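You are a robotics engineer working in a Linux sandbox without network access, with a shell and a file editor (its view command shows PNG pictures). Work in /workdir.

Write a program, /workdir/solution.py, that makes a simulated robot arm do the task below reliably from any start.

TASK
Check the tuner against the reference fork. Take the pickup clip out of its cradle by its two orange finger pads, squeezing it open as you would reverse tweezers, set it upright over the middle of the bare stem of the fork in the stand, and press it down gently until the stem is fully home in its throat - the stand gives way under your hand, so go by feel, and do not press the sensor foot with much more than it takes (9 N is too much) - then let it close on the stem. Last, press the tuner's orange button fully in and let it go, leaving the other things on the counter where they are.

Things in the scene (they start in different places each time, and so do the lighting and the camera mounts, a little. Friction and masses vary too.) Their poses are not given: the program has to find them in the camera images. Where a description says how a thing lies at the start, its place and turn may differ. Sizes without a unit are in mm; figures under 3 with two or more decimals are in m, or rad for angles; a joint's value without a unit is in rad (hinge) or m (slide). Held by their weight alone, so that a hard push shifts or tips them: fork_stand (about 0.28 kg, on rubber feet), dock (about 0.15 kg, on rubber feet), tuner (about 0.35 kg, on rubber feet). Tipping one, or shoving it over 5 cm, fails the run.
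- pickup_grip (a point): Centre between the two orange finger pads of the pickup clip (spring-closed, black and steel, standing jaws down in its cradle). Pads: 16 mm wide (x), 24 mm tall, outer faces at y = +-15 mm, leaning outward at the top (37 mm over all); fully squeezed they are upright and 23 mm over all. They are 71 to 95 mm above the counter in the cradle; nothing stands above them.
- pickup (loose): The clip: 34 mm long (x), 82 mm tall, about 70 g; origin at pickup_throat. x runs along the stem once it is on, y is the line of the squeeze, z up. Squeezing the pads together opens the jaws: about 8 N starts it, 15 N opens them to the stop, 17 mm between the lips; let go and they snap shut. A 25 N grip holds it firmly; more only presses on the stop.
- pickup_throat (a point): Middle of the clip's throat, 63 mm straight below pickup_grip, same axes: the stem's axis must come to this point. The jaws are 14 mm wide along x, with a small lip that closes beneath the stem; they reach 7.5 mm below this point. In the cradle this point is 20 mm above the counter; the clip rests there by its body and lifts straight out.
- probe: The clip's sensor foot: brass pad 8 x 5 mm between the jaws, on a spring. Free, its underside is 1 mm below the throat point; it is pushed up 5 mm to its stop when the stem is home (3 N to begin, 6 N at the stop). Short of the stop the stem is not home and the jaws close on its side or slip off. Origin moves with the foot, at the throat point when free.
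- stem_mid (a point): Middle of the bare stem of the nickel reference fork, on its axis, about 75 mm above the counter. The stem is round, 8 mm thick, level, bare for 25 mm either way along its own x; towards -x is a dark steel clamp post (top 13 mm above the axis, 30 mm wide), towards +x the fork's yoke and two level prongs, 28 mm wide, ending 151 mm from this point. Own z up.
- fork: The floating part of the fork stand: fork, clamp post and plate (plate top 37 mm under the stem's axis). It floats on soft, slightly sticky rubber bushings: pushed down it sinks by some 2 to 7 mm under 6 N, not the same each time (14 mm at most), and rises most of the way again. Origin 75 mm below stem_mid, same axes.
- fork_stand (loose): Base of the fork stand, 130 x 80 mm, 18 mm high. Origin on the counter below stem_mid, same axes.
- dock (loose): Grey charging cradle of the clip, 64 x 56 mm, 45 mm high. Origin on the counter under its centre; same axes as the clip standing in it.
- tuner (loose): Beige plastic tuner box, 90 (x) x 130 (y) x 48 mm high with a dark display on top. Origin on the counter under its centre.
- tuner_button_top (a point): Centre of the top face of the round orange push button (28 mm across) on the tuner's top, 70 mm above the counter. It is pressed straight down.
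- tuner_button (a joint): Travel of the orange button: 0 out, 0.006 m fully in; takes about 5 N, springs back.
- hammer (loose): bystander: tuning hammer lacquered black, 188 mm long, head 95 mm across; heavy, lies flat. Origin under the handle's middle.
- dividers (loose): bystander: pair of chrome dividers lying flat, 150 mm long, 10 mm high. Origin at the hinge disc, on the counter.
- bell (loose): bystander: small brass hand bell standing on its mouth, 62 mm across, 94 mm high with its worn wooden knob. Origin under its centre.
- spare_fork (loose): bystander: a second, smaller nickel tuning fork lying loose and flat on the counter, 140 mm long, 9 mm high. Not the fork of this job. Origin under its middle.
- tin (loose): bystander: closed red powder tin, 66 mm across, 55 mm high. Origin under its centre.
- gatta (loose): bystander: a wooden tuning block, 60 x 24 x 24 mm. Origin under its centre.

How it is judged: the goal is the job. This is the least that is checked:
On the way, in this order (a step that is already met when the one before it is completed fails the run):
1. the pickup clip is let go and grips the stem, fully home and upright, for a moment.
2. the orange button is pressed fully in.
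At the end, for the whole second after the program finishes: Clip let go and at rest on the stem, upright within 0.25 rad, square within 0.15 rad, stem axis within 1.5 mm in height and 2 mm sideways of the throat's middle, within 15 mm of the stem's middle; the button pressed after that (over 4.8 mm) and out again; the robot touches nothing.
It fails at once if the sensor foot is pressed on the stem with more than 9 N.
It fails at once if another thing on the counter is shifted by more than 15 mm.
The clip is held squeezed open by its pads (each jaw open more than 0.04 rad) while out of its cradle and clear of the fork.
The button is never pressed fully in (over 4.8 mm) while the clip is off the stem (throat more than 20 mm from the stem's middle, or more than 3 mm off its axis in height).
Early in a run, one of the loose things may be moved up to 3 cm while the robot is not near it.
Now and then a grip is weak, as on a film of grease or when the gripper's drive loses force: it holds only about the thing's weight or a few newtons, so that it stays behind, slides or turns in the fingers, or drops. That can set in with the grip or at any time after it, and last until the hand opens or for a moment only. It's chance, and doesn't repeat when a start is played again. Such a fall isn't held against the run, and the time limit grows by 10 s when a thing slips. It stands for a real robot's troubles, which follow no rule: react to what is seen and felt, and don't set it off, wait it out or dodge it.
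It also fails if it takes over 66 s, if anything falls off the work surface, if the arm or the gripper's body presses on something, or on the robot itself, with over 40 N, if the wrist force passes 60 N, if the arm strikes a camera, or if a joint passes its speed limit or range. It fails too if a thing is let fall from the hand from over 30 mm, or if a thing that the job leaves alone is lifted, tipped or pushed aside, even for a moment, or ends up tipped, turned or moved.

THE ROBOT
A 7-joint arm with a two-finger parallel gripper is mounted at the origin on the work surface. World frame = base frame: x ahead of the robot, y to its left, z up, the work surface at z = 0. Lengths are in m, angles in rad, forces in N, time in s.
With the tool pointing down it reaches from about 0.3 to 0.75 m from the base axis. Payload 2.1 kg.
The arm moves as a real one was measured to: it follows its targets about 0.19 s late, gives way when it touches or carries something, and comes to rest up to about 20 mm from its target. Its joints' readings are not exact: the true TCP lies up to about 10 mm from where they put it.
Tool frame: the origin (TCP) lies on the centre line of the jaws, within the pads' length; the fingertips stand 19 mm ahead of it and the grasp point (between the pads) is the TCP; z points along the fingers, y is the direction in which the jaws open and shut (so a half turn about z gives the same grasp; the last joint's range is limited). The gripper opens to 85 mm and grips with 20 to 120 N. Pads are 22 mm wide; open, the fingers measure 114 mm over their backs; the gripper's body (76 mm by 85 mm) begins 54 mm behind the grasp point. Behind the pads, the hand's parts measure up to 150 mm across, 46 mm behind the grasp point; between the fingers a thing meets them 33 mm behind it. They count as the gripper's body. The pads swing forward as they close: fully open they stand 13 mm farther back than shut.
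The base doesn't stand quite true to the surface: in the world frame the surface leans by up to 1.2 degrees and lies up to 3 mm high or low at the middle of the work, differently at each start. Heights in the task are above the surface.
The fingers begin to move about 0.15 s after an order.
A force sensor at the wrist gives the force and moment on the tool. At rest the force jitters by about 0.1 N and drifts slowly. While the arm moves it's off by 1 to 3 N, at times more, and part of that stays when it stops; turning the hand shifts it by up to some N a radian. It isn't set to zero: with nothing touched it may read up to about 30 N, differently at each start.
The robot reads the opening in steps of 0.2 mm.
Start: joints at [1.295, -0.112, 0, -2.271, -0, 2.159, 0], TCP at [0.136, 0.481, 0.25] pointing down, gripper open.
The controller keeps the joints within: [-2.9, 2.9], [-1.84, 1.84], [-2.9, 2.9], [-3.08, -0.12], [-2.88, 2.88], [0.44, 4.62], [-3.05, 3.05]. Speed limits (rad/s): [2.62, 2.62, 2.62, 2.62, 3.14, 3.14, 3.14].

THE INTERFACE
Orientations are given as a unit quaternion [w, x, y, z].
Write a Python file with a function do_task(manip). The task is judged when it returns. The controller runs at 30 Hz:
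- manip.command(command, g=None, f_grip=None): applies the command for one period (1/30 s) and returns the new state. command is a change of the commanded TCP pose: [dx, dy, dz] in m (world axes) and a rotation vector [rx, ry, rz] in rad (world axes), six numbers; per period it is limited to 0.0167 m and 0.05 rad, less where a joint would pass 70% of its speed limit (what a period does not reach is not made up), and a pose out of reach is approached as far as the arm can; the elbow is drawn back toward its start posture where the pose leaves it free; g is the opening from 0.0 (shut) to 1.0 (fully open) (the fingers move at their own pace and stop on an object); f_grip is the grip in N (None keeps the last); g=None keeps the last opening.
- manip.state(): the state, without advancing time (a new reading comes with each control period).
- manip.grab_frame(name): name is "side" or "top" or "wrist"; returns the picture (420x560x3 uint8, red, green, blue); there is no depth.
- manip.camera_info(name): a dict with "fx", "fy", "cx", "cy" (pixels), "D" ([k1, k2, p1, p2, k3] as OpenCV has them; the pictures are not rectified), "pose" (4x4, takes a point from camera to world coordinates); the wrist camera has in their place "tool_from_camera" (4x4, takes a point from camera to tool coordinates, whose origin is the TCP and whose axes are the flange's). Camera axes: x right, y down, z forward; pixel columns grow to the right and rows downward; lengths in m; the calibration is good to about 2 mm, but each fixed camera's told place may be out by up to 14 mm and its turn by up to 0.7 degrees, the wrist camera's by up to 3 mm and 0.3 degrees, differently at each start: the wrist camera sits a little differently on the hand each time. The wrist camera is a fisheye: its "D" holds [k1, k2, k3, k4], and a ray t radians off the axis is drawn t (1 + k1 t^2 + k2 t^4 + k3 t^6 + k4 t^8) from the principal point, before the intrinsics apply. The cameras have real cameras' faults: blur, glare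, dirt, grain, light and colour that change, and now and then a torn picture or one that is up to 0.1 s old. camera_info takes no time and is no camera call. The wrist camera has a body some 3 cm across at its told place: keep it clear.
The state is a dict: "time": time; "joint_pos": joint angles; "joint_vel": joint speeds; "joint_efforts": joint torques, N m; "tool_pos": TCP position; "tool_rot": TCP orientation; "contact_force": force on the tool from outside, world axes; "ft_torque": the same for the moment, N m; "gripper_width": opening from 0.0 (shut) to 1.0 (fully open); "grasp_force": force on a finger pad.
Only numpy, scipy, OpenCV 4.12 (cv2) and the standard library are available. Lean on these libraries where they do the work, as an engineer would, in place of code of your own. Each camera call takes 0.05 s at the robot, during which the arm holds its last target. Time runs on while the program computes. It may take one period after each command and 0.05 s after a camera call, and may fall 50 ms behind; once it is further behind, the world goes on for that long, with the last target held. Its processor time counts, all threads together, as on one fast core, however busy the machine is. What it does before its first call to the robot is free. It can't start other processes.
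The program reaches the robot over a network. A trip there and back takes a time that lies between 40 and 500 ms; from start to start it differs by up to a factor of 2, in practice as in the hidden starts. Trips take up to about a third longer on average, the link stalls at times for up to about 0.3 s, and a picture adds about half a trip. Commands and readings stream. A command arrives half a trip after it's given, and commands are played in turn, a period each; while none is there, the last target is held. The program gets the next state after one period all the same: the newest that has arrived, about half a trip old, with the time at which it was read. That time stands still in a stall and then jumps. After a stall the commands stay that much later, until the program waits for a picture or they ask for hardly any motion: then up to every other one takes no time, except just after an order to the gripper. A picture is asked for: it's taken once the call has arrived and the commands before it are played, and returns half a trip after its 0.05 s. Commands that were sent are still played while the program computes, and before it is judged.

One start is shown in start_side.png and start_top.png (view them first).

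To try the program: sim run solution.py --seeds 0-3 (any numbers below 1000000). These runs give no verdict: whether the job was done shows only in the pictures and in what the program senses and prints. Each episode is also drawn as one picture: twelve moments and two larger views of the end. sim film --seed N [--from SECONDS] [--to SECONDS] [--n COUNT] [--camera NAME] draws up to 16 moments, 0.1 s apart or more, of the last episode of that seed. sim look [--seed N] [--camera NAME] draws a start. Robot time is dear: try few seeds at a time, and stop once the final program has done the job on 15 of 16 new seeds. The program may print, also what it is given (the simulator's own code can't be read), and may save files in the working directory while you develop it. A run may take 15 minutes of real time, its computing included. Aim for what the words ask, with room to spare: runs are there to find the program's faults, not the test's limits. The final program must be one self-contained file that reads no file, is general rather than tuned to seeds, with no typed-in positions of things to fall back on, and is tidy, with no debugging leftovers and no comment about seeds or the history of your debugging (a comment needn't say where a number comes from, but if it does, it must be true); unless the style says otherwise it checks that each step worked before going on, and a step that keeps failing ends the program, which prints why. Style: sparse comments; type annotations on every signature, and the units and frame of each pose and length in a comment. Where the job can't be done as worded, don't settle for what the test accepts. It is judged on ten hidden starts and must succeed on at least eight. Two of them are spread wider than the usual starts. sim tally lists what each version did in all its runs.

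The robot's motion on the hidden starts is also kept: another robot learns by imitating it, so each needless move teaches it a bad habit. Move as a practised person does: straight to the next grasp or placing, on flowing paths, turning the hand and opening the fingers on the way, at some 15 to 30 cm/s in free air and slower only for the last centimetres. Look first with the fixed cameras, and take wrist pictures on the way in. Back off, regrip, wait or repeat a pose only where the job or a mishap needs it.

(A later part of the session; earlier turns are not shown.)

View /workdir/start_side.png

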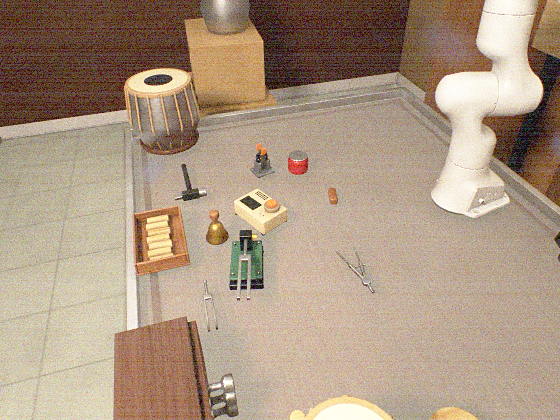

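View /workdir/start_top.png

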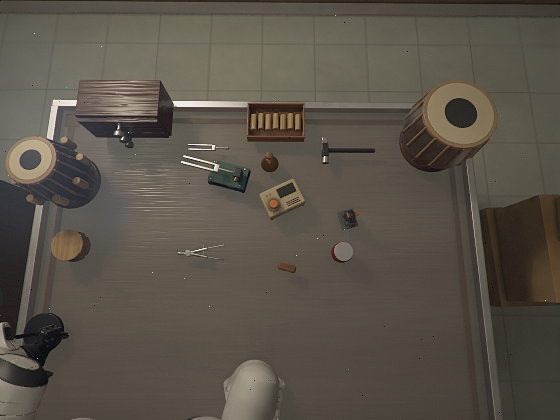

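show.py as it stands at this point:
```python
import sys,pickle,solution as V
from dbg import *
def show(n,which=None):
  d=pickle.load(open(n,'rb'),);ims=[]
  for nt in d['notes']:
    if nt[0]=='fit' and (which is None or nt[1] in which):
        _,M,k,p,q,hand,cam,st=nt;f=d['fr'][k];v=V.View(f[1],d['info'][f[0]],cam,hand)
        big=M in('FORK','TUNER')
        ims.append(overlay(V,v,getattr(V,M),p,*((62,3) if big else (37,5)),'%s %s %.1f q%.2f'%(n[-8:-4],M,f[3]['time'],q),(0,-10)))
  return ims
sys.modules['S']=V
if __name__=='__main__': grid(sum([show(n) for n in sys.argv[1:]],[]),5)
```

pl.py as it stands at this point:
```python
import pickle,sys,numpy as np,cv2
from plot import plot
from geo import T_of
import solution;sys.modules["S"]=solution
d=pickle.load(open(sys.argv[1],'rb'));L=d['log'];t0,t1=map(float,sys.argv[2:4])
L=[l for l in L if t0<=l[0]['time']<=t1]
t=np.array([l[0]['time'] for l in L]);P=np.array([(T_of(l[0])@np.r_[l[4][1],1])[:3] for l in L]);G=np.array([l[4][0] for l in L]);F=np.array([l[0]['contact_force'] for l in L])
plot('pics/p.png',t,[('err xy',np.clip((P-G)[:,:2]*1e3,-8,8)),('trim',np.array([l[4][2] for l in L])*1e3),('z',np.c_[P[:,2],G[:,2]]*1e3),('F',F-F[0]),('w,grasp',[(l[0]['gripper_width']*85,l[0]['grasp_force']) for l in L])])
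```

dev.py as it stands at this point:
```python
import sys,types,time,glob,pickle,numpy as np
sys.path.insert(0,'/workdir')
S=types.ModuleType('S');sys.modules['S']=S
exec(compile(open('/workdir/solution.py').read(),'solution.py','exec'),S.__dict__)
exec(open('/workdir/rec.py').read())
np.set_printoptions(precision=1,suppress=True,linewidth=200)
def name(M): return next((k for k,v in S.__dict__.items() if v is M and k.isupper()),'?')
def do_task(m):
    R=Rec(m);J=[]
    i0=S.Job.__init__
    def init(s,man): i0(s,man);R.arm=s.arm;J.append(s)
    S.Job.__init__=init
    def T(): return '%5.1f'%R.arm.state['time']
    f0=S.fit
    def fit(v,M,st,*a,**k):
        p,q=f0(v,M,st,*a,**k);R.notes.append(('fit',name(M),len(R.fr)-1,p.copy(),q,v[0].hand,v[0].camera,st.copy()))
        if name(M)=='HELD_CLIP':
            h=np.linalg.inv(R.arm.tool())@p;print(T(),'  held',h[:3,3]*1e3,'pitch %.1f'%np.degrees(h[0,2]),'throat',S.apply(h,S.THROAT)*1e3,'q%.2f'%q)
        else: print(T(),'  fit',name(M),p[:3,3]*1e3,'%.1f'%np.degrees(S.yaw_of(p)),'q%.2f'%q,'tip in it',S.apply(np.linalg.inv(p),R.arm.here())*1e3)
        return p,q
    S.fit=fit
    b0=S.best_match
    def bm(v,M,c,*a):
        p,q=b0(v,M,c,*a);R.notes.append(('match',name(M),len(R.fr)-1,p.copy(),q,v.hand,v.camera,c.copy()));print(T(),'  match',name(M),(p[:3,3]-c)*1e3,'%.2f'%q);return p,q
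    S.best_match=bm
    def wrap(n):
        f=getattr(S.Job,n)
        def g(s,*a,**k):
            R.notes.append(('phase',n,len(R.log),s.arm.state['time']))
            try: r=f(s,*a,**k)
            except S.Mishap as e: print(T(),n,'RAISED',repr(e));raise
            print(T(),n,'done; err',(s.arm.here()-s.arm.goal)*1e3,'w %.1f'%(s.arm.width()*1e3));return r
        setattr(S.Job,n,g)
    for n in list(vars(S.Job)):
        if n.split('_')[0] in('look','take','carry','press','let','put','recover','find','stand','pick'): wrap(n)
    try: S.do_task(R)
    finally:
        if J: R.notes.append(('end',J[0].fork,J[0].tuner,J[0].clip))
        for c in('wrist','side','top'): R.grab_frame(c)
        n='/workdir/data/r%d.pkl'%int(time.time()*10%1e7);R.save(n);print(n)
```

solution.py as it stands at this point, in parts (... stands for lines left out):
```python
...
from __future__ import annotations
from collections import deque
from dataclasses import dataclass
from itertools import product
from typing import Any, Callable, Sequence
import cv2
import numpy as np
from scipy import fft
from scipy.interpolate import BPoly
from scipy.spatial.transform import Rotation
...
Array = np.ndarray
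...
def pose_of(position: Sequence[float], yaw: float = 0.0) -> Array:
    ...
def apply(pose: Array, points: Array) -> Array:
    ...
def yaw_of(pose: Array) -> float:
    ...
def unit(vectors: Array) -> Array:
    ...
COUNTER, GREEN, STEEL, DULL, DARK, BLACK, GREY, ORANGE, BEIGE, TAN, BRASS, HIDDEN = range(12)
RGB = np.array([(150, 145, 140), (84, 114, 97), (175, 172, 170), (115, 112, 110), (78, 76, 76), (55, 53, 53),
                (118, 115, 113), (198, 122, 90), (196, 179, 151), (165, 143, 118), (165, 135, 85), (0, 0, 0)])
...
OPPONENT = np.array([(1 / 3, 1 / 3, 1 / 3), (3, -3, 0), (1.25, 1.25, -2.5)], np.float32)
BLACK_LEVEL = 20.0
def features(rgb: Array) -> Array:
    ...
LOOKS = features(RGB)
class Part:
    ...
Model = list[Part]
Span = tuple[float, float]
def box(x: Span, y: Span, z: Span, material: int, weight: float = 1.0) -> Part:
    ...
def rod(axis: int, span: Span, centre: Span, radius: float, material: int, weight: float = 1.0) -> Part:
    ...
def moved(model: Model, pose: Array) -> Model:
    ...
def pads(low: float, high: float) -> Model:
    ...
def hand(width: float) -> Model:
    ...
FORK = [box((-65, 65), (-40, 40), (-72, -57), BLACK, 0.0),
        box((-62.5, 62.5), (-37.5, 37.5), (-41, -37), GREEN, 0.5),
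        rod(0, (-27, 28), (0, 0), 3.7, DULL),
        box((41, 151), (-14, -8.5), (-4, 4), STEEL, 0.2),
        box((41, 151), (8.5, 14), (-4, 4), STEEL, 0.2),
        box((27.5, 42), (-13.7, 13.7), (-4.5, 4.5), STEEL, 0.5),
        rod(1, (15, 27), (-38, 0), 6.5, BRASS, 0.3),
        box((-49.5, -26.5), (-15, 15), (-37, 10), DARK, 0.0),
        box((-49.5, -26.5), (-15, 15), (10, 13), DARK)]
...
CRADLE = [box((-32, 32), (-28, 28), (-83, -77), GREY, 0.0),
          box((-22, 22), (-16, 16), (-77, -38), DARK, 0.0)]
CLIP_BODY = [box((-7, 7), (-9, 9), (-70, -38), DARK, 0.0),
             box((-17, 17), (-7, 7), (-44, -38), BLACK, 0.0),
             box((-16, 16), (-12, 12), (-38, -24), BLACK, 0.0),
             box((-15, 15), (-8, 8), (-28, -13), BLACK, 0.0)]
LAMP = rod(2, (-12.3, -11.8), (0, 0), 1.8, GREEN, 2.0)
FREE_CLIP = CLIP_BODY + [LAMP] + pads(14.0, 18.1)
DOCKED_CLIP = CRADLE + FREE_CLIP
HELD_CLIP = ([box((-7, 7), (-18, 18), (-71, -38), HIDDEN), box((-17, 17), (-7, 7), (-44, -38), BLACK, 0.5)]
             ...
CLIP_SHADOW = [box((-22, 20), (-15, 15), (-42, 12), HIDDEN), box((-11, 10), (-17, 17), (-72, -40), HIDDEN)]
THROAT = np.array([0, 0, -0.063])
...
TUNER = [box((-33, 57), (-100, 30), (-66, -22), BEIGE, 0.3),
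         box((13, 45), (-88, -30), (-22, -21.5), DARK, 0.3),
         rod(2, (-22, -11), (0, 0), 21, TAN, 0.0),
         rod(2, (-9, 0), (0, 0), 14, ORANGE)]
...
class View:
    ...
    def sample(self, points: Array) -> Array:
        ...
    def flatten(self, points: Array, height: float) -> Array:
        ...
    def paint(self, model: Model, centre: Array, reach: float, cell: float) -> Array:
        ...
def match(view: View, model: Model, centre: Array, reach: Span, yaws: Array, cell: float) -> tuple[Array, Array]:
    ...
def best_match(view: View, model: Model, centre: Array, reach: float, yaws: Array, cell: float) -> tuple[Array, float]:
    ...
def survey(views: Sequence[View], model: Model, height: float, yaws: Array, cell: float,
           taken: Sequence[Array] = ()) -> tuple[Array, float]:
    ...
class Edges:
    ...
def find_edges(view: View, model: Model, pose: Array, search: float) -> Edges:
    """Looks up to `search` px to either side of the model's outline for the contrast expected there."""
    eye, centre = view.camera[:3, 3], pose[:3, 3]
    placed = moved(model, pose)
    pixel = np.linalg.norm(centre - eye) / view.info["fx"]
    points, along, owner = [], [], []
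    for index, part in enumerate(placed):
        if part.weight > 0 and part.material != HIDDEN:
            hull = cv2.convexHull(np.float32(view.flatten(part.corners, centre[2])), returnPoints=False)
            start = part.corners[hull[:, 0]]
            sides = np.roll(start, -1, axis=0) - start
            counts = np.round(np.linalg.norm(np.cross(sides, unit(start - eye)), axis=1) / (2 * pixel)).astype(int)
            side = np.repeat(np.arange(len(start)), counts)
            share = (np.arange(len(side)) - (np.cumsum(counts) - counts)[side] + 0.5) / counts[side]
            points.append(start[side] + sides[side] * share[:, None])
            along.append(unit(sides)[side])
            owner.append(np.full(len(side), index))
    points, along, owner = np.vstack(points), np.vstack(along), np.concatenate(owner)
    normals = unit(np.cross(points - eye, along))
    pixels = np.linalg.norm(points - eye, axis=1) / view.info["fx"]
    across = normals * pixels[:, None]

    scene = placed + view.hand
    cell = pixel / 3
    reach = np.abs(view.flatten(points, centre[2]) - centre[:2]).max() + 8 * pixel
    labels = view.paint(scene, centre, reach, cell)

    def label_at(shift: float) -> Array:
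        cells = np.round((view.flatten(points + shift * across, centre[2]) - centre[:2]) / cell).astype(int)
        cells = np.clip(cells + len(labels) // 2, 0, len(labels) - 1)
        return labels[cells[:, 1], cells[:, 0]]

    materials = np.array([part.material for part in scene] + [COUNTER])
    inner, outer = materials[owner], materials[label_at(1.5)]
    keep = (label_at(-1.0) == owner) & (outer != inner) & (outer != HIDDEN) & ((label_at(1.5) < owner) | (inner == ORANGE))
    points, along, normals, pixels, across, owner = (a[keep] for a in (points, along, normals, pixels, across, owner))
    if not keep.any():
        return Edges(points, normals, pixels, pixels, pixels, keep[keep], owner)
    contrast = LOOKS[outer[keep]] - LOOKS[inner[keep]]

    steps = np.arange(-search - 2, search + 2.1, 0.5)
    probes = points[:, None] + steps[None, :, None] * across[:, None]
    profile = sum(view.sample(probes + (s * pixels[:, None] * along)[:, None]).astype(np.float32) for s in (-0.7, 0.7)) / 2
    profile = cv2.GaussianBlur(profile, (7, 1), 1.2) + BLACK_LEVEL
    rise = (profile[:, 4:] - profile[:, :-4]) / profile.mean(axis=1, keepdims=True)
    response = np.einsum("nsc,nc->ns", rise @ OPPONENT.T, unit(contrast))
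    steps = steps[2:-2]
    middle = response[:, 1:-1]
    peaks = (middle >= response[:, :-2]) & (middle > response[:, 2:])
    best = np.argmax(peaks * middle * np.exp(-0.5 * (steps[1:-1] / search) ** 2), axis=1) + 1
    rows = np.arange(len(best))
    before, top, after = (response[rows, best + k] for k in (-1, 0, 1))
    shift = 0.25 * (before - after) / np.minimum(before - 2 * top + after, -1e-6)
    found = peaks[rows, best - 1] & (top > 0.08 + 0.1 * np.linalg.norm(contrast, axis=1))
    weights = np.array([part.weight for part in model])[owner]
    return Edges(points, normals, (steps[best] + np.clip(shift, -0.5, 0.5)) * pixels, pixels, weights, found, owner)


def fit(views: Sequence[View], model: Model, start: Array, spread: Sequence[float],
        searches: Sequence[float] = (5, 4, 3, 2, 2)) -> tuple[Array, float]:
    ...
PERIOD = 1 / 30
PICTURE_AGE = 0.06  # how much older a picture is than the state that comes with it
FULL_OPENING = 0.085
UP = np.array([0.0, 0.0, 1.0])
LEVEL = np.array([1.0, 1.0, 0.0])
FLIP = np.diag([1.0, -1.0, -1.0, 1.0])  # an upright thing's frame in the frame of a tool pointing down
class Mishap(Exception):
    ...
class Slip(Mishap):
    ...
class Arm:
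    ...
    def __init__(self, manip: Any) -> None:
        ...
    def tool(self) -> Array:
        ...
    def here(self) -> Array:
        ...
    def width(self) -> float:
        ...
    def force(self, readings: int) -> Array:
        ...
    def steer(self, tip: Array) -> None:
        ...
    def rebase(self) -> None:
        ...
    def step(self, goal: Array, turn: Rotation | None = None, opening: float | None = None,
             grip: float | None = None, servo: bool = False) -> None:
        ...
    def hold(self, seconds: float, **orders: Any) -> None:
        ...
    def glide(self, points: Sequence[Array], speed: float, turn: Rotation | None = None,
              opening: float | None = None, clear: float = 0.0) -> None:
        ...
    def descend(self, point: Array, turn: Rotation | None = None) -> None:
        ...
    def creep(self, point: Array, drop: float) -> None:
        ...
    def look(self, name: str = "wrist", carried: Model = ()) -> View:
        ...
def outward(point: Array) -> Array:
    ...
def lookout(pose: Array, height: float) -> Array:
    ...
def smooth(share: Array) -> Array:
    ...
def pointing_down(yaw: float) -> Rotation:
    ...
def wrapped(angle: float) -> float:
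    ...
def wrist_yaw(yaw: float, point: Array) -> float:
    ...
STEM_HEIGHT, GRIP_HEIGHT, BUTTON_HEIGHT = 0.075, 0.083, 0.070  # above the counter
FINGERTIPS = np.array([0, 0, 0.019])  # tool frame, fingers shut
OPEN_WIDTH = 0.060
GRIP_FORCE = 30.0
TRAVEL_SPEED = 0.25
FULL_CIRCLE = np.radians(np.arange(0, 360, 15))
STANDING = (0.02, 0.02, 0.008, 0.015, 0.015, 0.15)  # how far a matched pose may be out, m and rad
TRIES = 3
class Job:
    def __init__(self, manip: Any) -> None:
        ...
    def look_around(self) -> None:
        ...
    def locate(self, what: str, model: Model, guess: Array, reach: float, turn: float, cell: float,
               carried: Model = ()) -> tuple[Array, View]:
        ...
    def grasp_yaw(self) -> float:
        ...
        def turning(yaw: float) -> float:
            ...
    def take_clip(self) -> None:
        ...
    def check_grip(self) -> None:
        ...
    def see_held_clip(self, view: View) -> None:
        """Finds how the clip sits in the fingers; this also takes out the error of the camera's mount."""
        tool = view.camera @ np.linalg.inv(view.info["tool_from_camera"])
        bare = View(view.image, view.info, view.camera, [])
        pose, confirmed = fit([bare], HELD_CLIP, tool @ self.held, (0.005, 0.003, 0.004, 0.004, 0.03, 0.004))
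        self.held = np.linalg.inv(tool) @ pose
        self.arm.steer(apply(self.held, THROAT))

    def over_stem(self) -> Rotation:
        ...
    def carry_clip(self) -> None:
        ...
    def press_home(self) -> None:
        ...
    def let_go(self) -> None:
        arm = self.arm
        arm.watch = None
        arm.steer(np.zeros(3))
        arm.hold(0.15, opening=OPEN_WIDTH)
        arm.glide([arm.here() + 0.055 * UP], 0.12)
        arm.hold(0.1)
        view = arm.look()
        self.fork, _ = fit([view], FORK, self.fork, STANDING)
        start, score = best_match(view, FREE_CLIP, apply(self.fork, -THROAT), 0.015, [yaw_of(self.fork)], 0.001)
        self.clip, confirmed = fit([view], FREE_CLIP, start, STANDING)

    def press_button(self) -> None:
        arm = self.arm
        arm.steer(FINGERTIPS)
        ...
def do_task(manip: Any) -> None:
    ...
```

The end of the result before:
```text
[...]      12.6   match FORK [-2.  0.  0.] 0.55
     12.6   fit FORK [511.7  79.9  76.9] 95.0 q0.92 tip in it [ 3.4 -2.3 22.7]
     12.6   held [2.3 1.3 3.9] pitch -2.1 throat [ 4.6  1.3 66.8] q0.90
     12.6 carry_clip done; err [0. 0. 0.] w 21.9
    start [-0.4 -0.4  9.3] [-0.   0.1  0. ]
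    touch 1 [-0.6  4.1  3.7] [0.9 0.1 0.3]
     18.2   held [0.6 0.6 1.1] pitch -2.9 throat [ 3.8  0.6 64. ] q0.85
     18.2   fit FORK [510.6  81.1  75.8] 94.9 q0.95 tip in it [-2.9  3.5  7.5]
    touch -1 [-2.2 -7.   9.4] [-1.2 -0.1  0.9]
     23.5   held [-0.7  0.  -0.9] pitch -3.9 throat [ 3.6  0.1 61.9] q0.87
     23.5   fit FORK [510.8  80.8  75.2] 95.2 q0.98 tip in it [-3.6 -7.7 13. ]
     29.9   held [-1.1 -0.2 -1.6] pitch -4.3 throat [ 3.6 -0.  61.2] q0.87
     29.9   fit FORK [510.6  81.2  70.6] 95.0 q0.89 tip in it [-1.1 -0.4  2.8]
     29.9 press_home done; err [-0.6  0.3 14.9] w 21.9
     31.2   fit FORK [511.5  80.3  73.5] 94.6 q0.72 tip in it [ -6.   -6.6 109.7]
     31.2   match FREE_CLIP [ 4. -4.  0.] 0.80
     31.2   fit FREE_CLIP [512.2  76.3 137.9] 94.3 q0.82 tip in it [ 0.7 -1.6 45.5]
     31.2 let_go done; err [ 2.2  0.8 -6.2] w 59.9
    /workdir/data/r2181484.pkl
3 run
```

```bash
cd /workdir; python3 - <<'E'
from show import *
ims=show('data/r2181484.pkl')[1:]+show('data/r2181538.pkl')[-5:]
ims=[np.uint8(255*(i/255.)**.65) for i in ims]
grid(ims,5)
E
python3 pl.py data/r2181538.pkl 5 40
```

View /workdir/pics/m.png

View /workdir/pics/p.png

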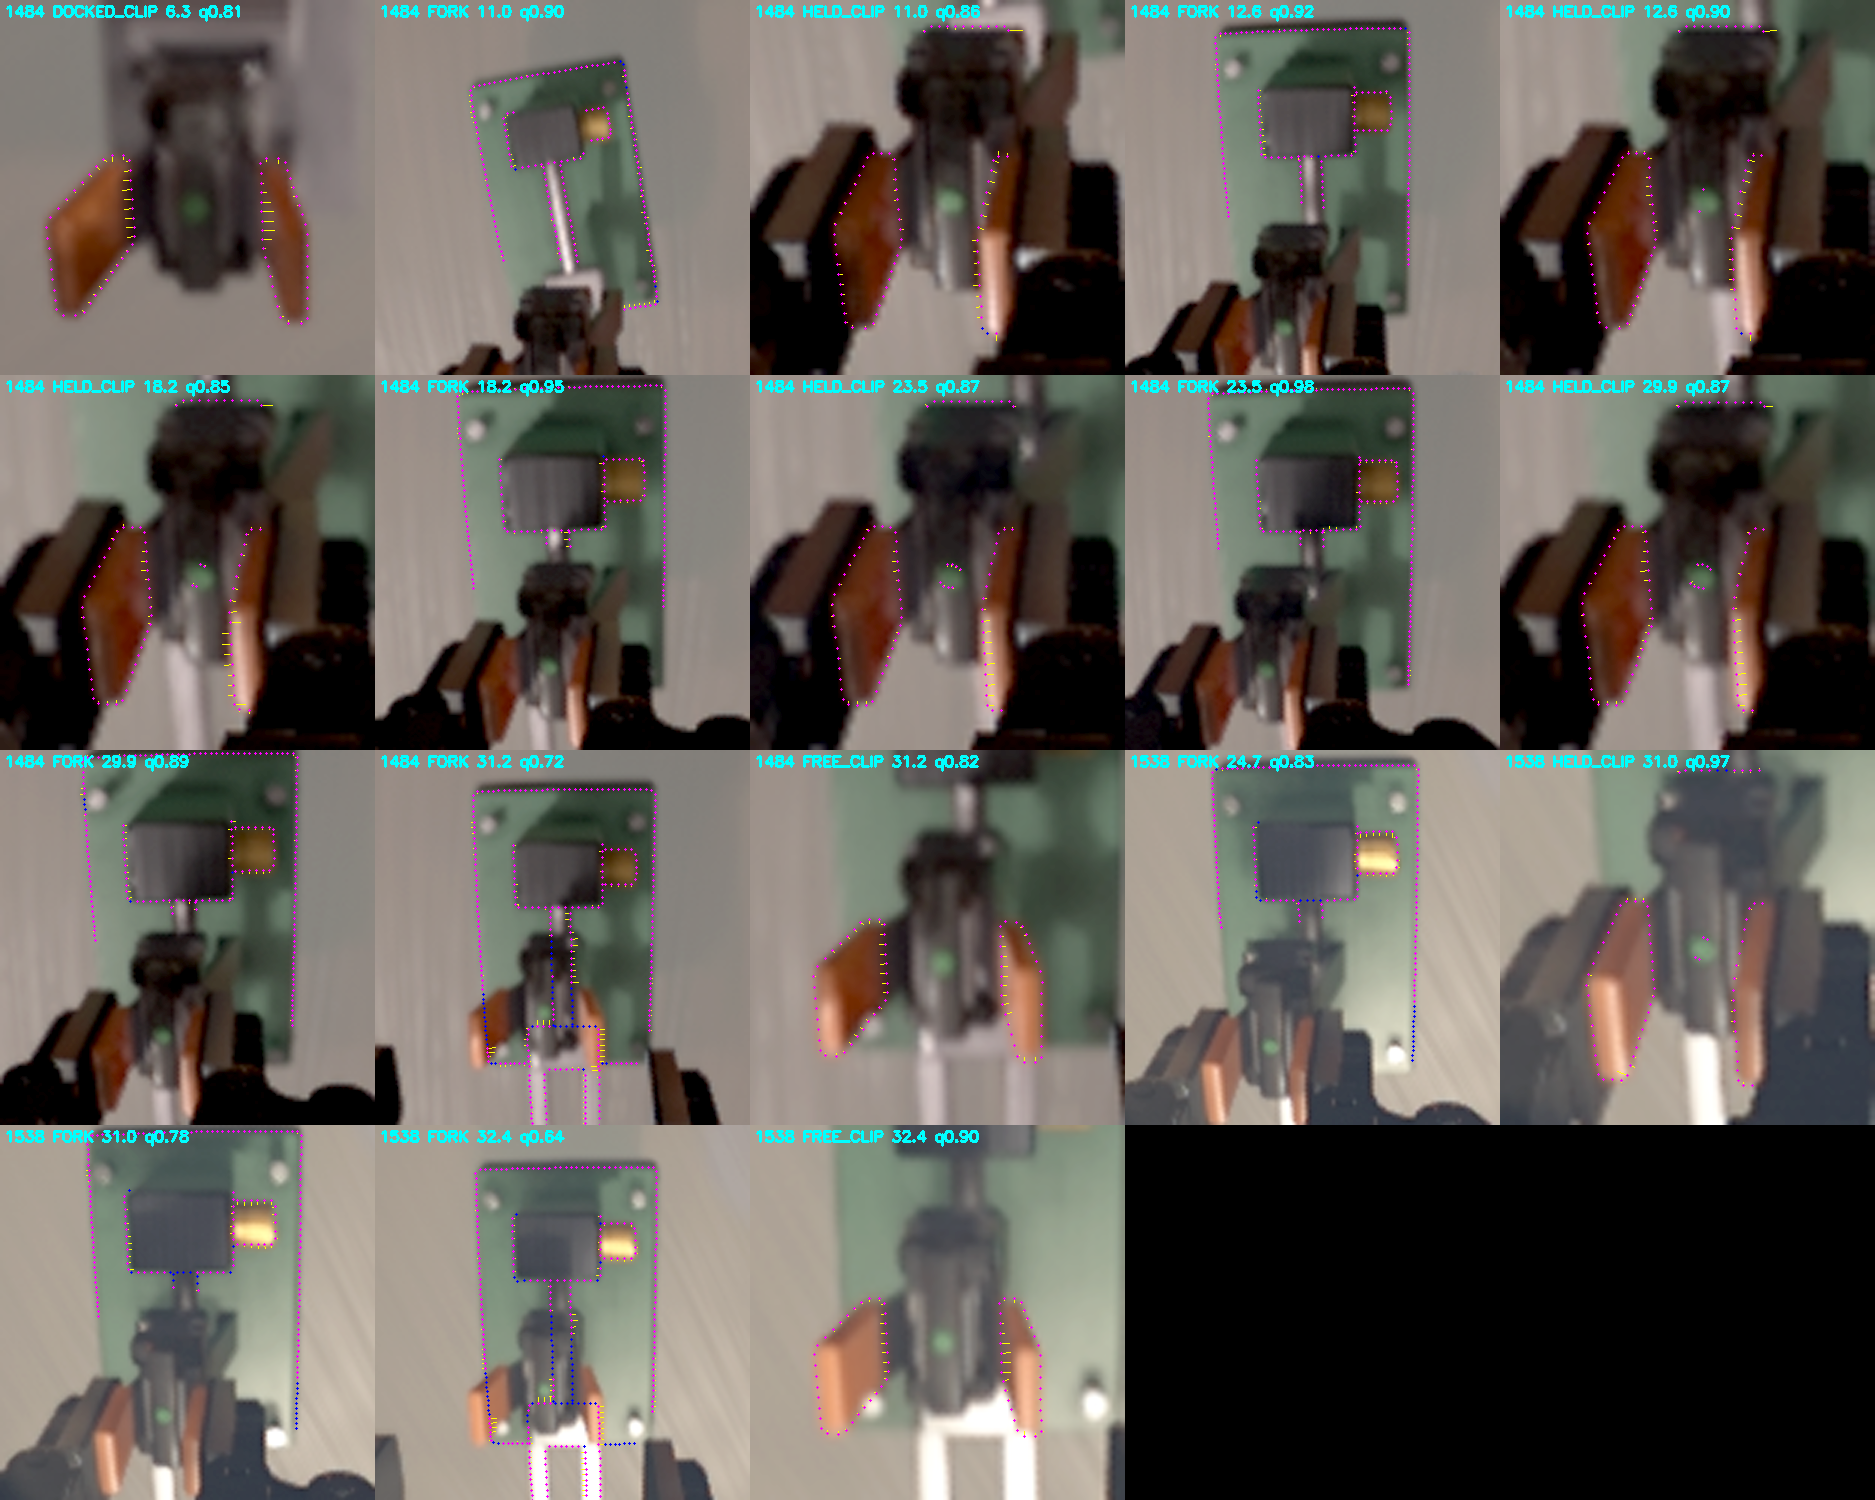

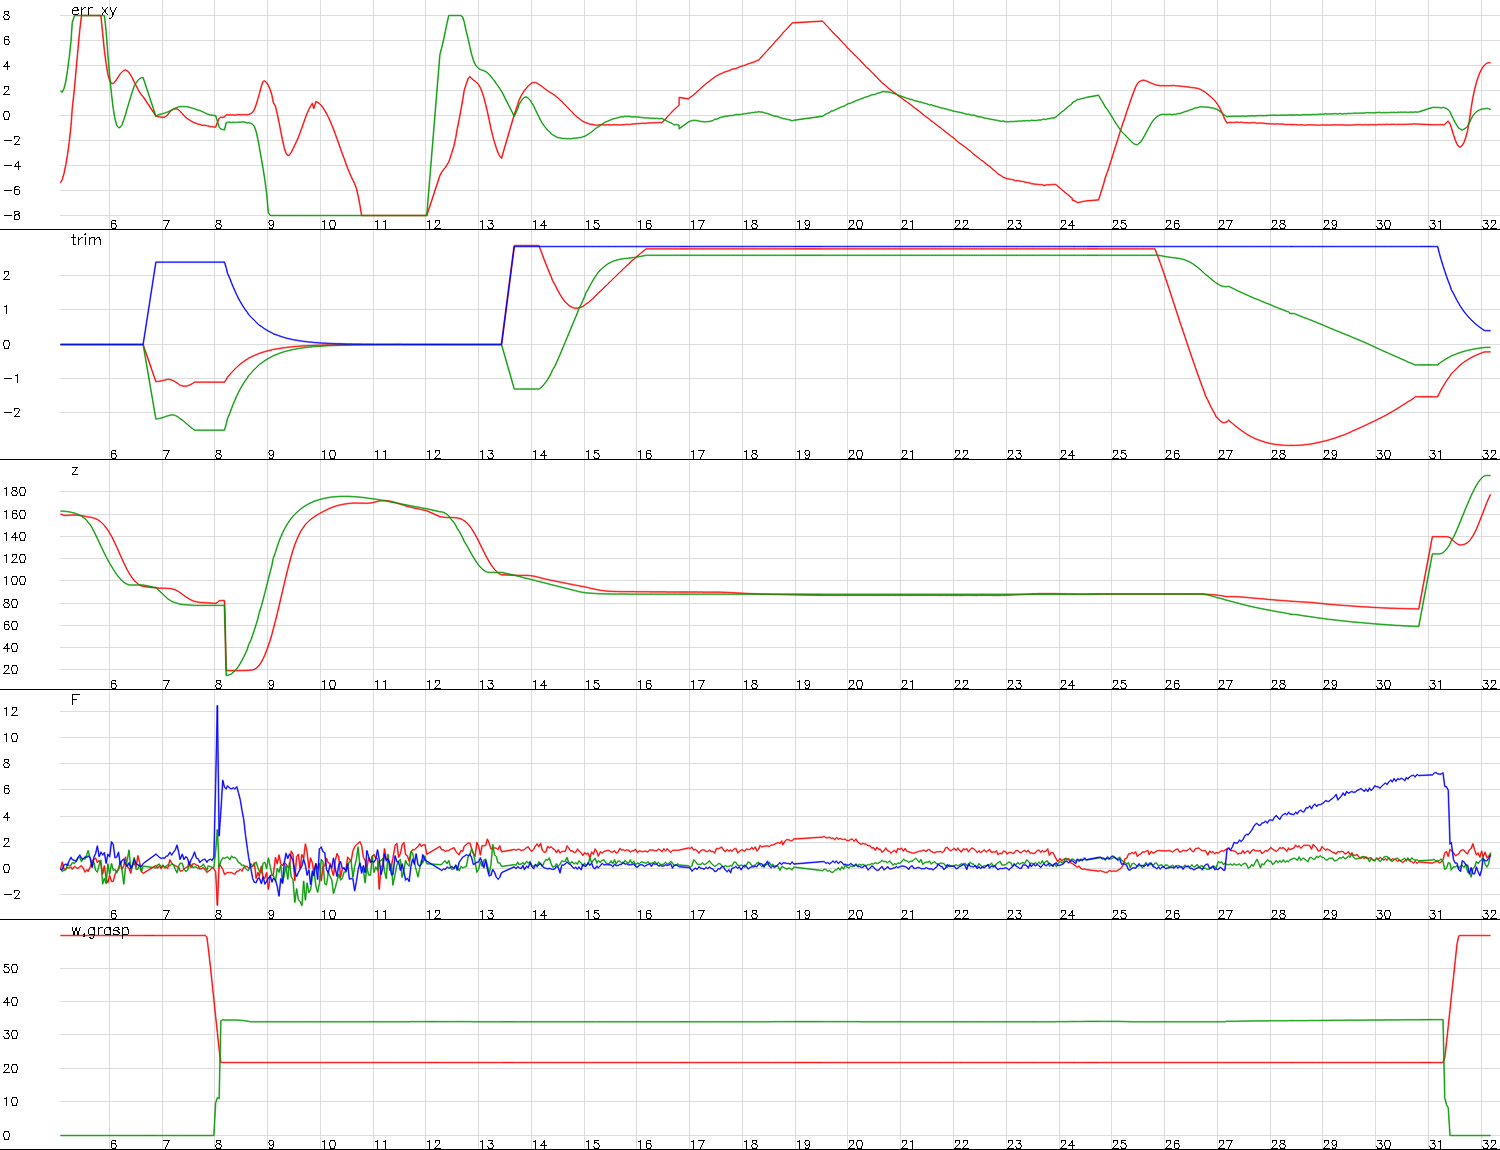

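```bash
cd /workdir; cat > ed.py <<'E'
s=open('solution.py').read()
def rep(a,b):
    global s
    assert s.count(a)==1,(a,s.count(a));s=s.replace(a,b)
def cut(a,b,new):
    global s
    i=s.index(a);j=s.index(b,i);s=s[:i]+new+s[j:]
def save(): open('solution.py','w').write(s)
E
python3 - <<'E'
from ed import *
cut("            counts = np.round(np.linalg.norm(np.cross(sides","            points.append",'''            ends = np.cumsum(np.linalg.norm(np.cross(sides, unit(start - eye)), axis=1))
            place = np.interp(np.arange(pixel, ends[-1], 2 * pixel), np.r_[0, ends], np.arange(len(ends) + 1))
            side, share = place.astype(int), place % 1
''')
rep("tool @ self.held, (0.005, 0.003, 0.004, 0.004, 0.03, 0.004))","tool @ FLIP @ pose_of(-0.0015 * UP), (0.003, 0.003, 0.0012, 0.003, 0.012, 0.003))")
rep('''        self.clip, confirmed = fit([view], FREE_CLIP, start, STANDING)
''','''        self.clip, confirmed = fit([view], FREE_CLIP, start, STANDING)
        offset = apply(np.linalg.inv(self.fork), self.clip[:3, 3]) + THROAT
        if confirmed < 0.5 or np.any(np.abs(offset) > (0.012, 0.010, 0.009)):
            raise Mishap(f"the clip is not seated on the stem {offset}")
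''')
save()
d=open('dev.py').read()
d=d.replace("h=np.linalg.inv(R.arm.tool())@p;","h=v[0].info['tool_from_camera']@np.linalg.inv(v[0].camera)@p;")
d=d.replace("        for c in('wrist','side','top')","        if R.arm.watch:\n            R.arm.watch=None;R.arm.hold(1.5)\n        for c in('wrist','side','top')")
d=d.replace("        R.notes.append(('fit'","        R.notes.append(('fit'")
d=d.replace("        else: print(T(),'  fit'","        elif name(M)=='FREE_CLIP': print(T(),'  SEAT',(S.apply(np.linalg.inv(J[0].fork),p[:3,3])+S.THROAT)*1e3,'q%.2f'%q)\n        else: print(T(),'  fit'")
open('dev.py','w').write(d)
E
cat > go.sh <<'E'
sim run dev.py --seeds $1 > out_$1.txt; cat out_$1.txt >> all.txt
grep -E "^seed.*(ran|fail|stop)|peaks|RAISED|SEAT|Stopped|Error|pkl|press_home|$2" out_$1.txt | grep -v drawn | sed 's/(forces smoothed.*limit)//'
E
bash go.sh 4-11 'held'
```

```text
seed 4: ran (23.24 s, 0.2 s of it while the program computed)
  peaks : {'wrist_N': 7.01, 'joint_speed': 0.3}
     11.9   held [0.5 0.4 2.3] pitch -0.5 throat [ 1.1  0.5 65.3] q0.88
     13.6   held [0.5 0.4 2.2] pitch -0.5 throat [ 1.1  0.5 65.2] q0.92
     20.0   held [-0.1  0.3  1.5] pitch 0.2 throat [-0.4  0.4 64.5] q0.88
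     20.0 press_home done; err [-6.2 -1.1 12.7] w 22.0
     21.3   SEAT [-2.6 17.4 14. ] q0.00
     21.3 let_go RAISED Mishap('the clip is not seated on the stem [-0.  0.  0.]')
    Stopped: the clip is not seated on the stem [-0.  0.  0.].
    /workdir/data/r2183068.pkl
seed 5: ran (26.57 s, 0.17 s of it while the program computed)
  peaks : {'wrist_N': 11.85, 'joint_speed': 0.25}
      9.8   held [1.9 0.  2. ] pitch -0.6 throat [ 2.5  0.  65. ] q0.94
     11.4   held [1.9 0.  2. ] pitch -0.6 throat [ 2.5  0.  65. ] q0.95
     17.5   held [1.8 0.  1.9] pitch -0.6 throat [ 2.5  0.  64.9] q0.95
     17.5 press_home done; err [-0.9  0.1 20.2] w 22.0
     18.8   SEAT [-2.4 -1.8 -0.1] q0.93
    /workdir/data/r2183167.pkl
seed 6: ran (22.64 s, 0.22 s of it while the program computed)
  peaks : {'wrist_N': 7.27, 'joint_speed': 0.27}
     11.7   held [ 0.8 -0.4  2.6] pitch -0.3 throat [ 1.1 -0.4 65.6] q0.88
     13.5   held [ 0.7 -0.4  2.7] pitch -0.5 throat [ 1.3 -0.4 65.7] q0.87
     19.2   held [ 1.1 -0.4  2.3] pitch -0.3 throat [ 1.4 -0.4 65.3] q0.86
     19.2 press_home done; err [ 2.  -0.2 15.4] w 21.9
     20.6   SEAT [-12.4  -9.4  -8.7] q0.27
     20.6 let_go RAISED Mishap('the clip is not seated on the stem [-0. -0. -0.]')
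    Stopped: the clip is not seated on the stem [-0. -0. -0.].
    /workdir/data/r2183058.pkl
seed 7: ran (24.73 s, 0.15 s of it while the program computed)
  peaks : {'wrist_N': 13.55, 'joint_speed': 0.28}
      9.8   held [1.3 1.3 2.7] pitch -0.7 throat [ 2.   1.3 65.7] q0.90
     11.3   held [1.2 1.4 2.8] pitch -0.7 throat [ 2.   1.4 65.8] q0.96
     16.4   held [1.  1.4 2.5] pitch -0.6 throat [ 1.7  1.4 65.5] q0.92
     16.4 press_home done; err [ 0.7  0.1 14.9] w 21.9
     17.7   SEAT [-0.3 -2.3 -0.6] q0.94
    /workdir/data/r2183168.pkl
seed 8: ran (28.87 s, 0.27 s of it while the program computed)
  peaks : {'wrist_N': 15.39, 'joint_speed': 0.26}
     11.8   held [0.1 1.6 2.5] pitch -0.6 throat [ 0.7  1.6 65.5] q0.98
     13.4   held [0.1 1.6 2.4] pitch -0.6 throat [ 0.8  1.6 65.4] q0.97
     19.0   held [0.  1.6 2.3] pitch -0.7 throat [ 0.8  1.6 65.3] q0.94
     19.0 press_home done; err [ 0.5  0.2 15.6] w 21.9
     20.3   SEAT [-4.3 -0.5  0.1] q0.90
    /workdir/data/r2183801.pkl
seed 9: ran (26.06 s, 0.17 s of it while the program computed)
  peaks : {'wrist_N': 15.52, 'joint_speed': 0.26}
      9.7   held [ 1.  -0.5  2. ] pitch -0.1 throat [ 1.2 -0.5 65. ] q0.80
     11.1   held [ 1.1 -0.4  1.9] pitch -0.2 throat [ 1.3 -0.4 64.9] q0.96
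     16.8   held [ 0.8 -0.5  1.4] pitch -0.2 throat [ 1.  -0.4 64.4] q0.96
     16.8 press_home done; err [ 0.5  0.1 15.7] w 22.0
     18.1   SEAT [-4.7 -0.1 -1.6] q0.94
    /workdir/data/r2183825.pkl
seed 10: ran (26.56 s, 0.26 s of it while the program computed)
  peaks : {'wrist_N': 11.56, 'joint_speed': 0.4}
     10.8   held [1.1 2.5 0.9] pitch -0.3 throat [ 1.4  2.5 63.9] q0.88
     12.6   held [1.  2.5 0.9] pitch -0.3 throat [ 1.3  2.5 63.9] q0.87
     18.0   held [1.1 2.5 0.8] pitch -0.4 throat [ 1.6  2.5 63.8] q0.87
     18.0 press_home done; err [-0.1  0.3 12. ] w 22.0
     19.3   SEAT [-1.9 -1.7 -2.9] q0.84
    /workdir/data/r2183870.pkl
seed 11: ran (24.58 s, 0.33 s of it while the program computed)
  peaks : {'wrist_N': 11.64, 'joint_speed': 0.45}
      8.6   held [ 0.5 -0.3  2.3] pitch -0.5 throat [ 1.1 -0.3 65.3] q0.80
     10.3   held [ 0.4 -0.4  2. ] pitch -0.3 throat [ 0.7 -0.4 65. ] q0.81
     15.4   held [ 0.3 -0.4  2. ] pitch -0.3 throat [ 0.7 -0.4 65. ] q0.80
     15.4 press_home done; err [ 0.4  0.4 15.6] w 22.0
     16.8   SEAT [-1.7 -1.8  0.1] q0.93
    /workdir/data/r2183850.pkl
```

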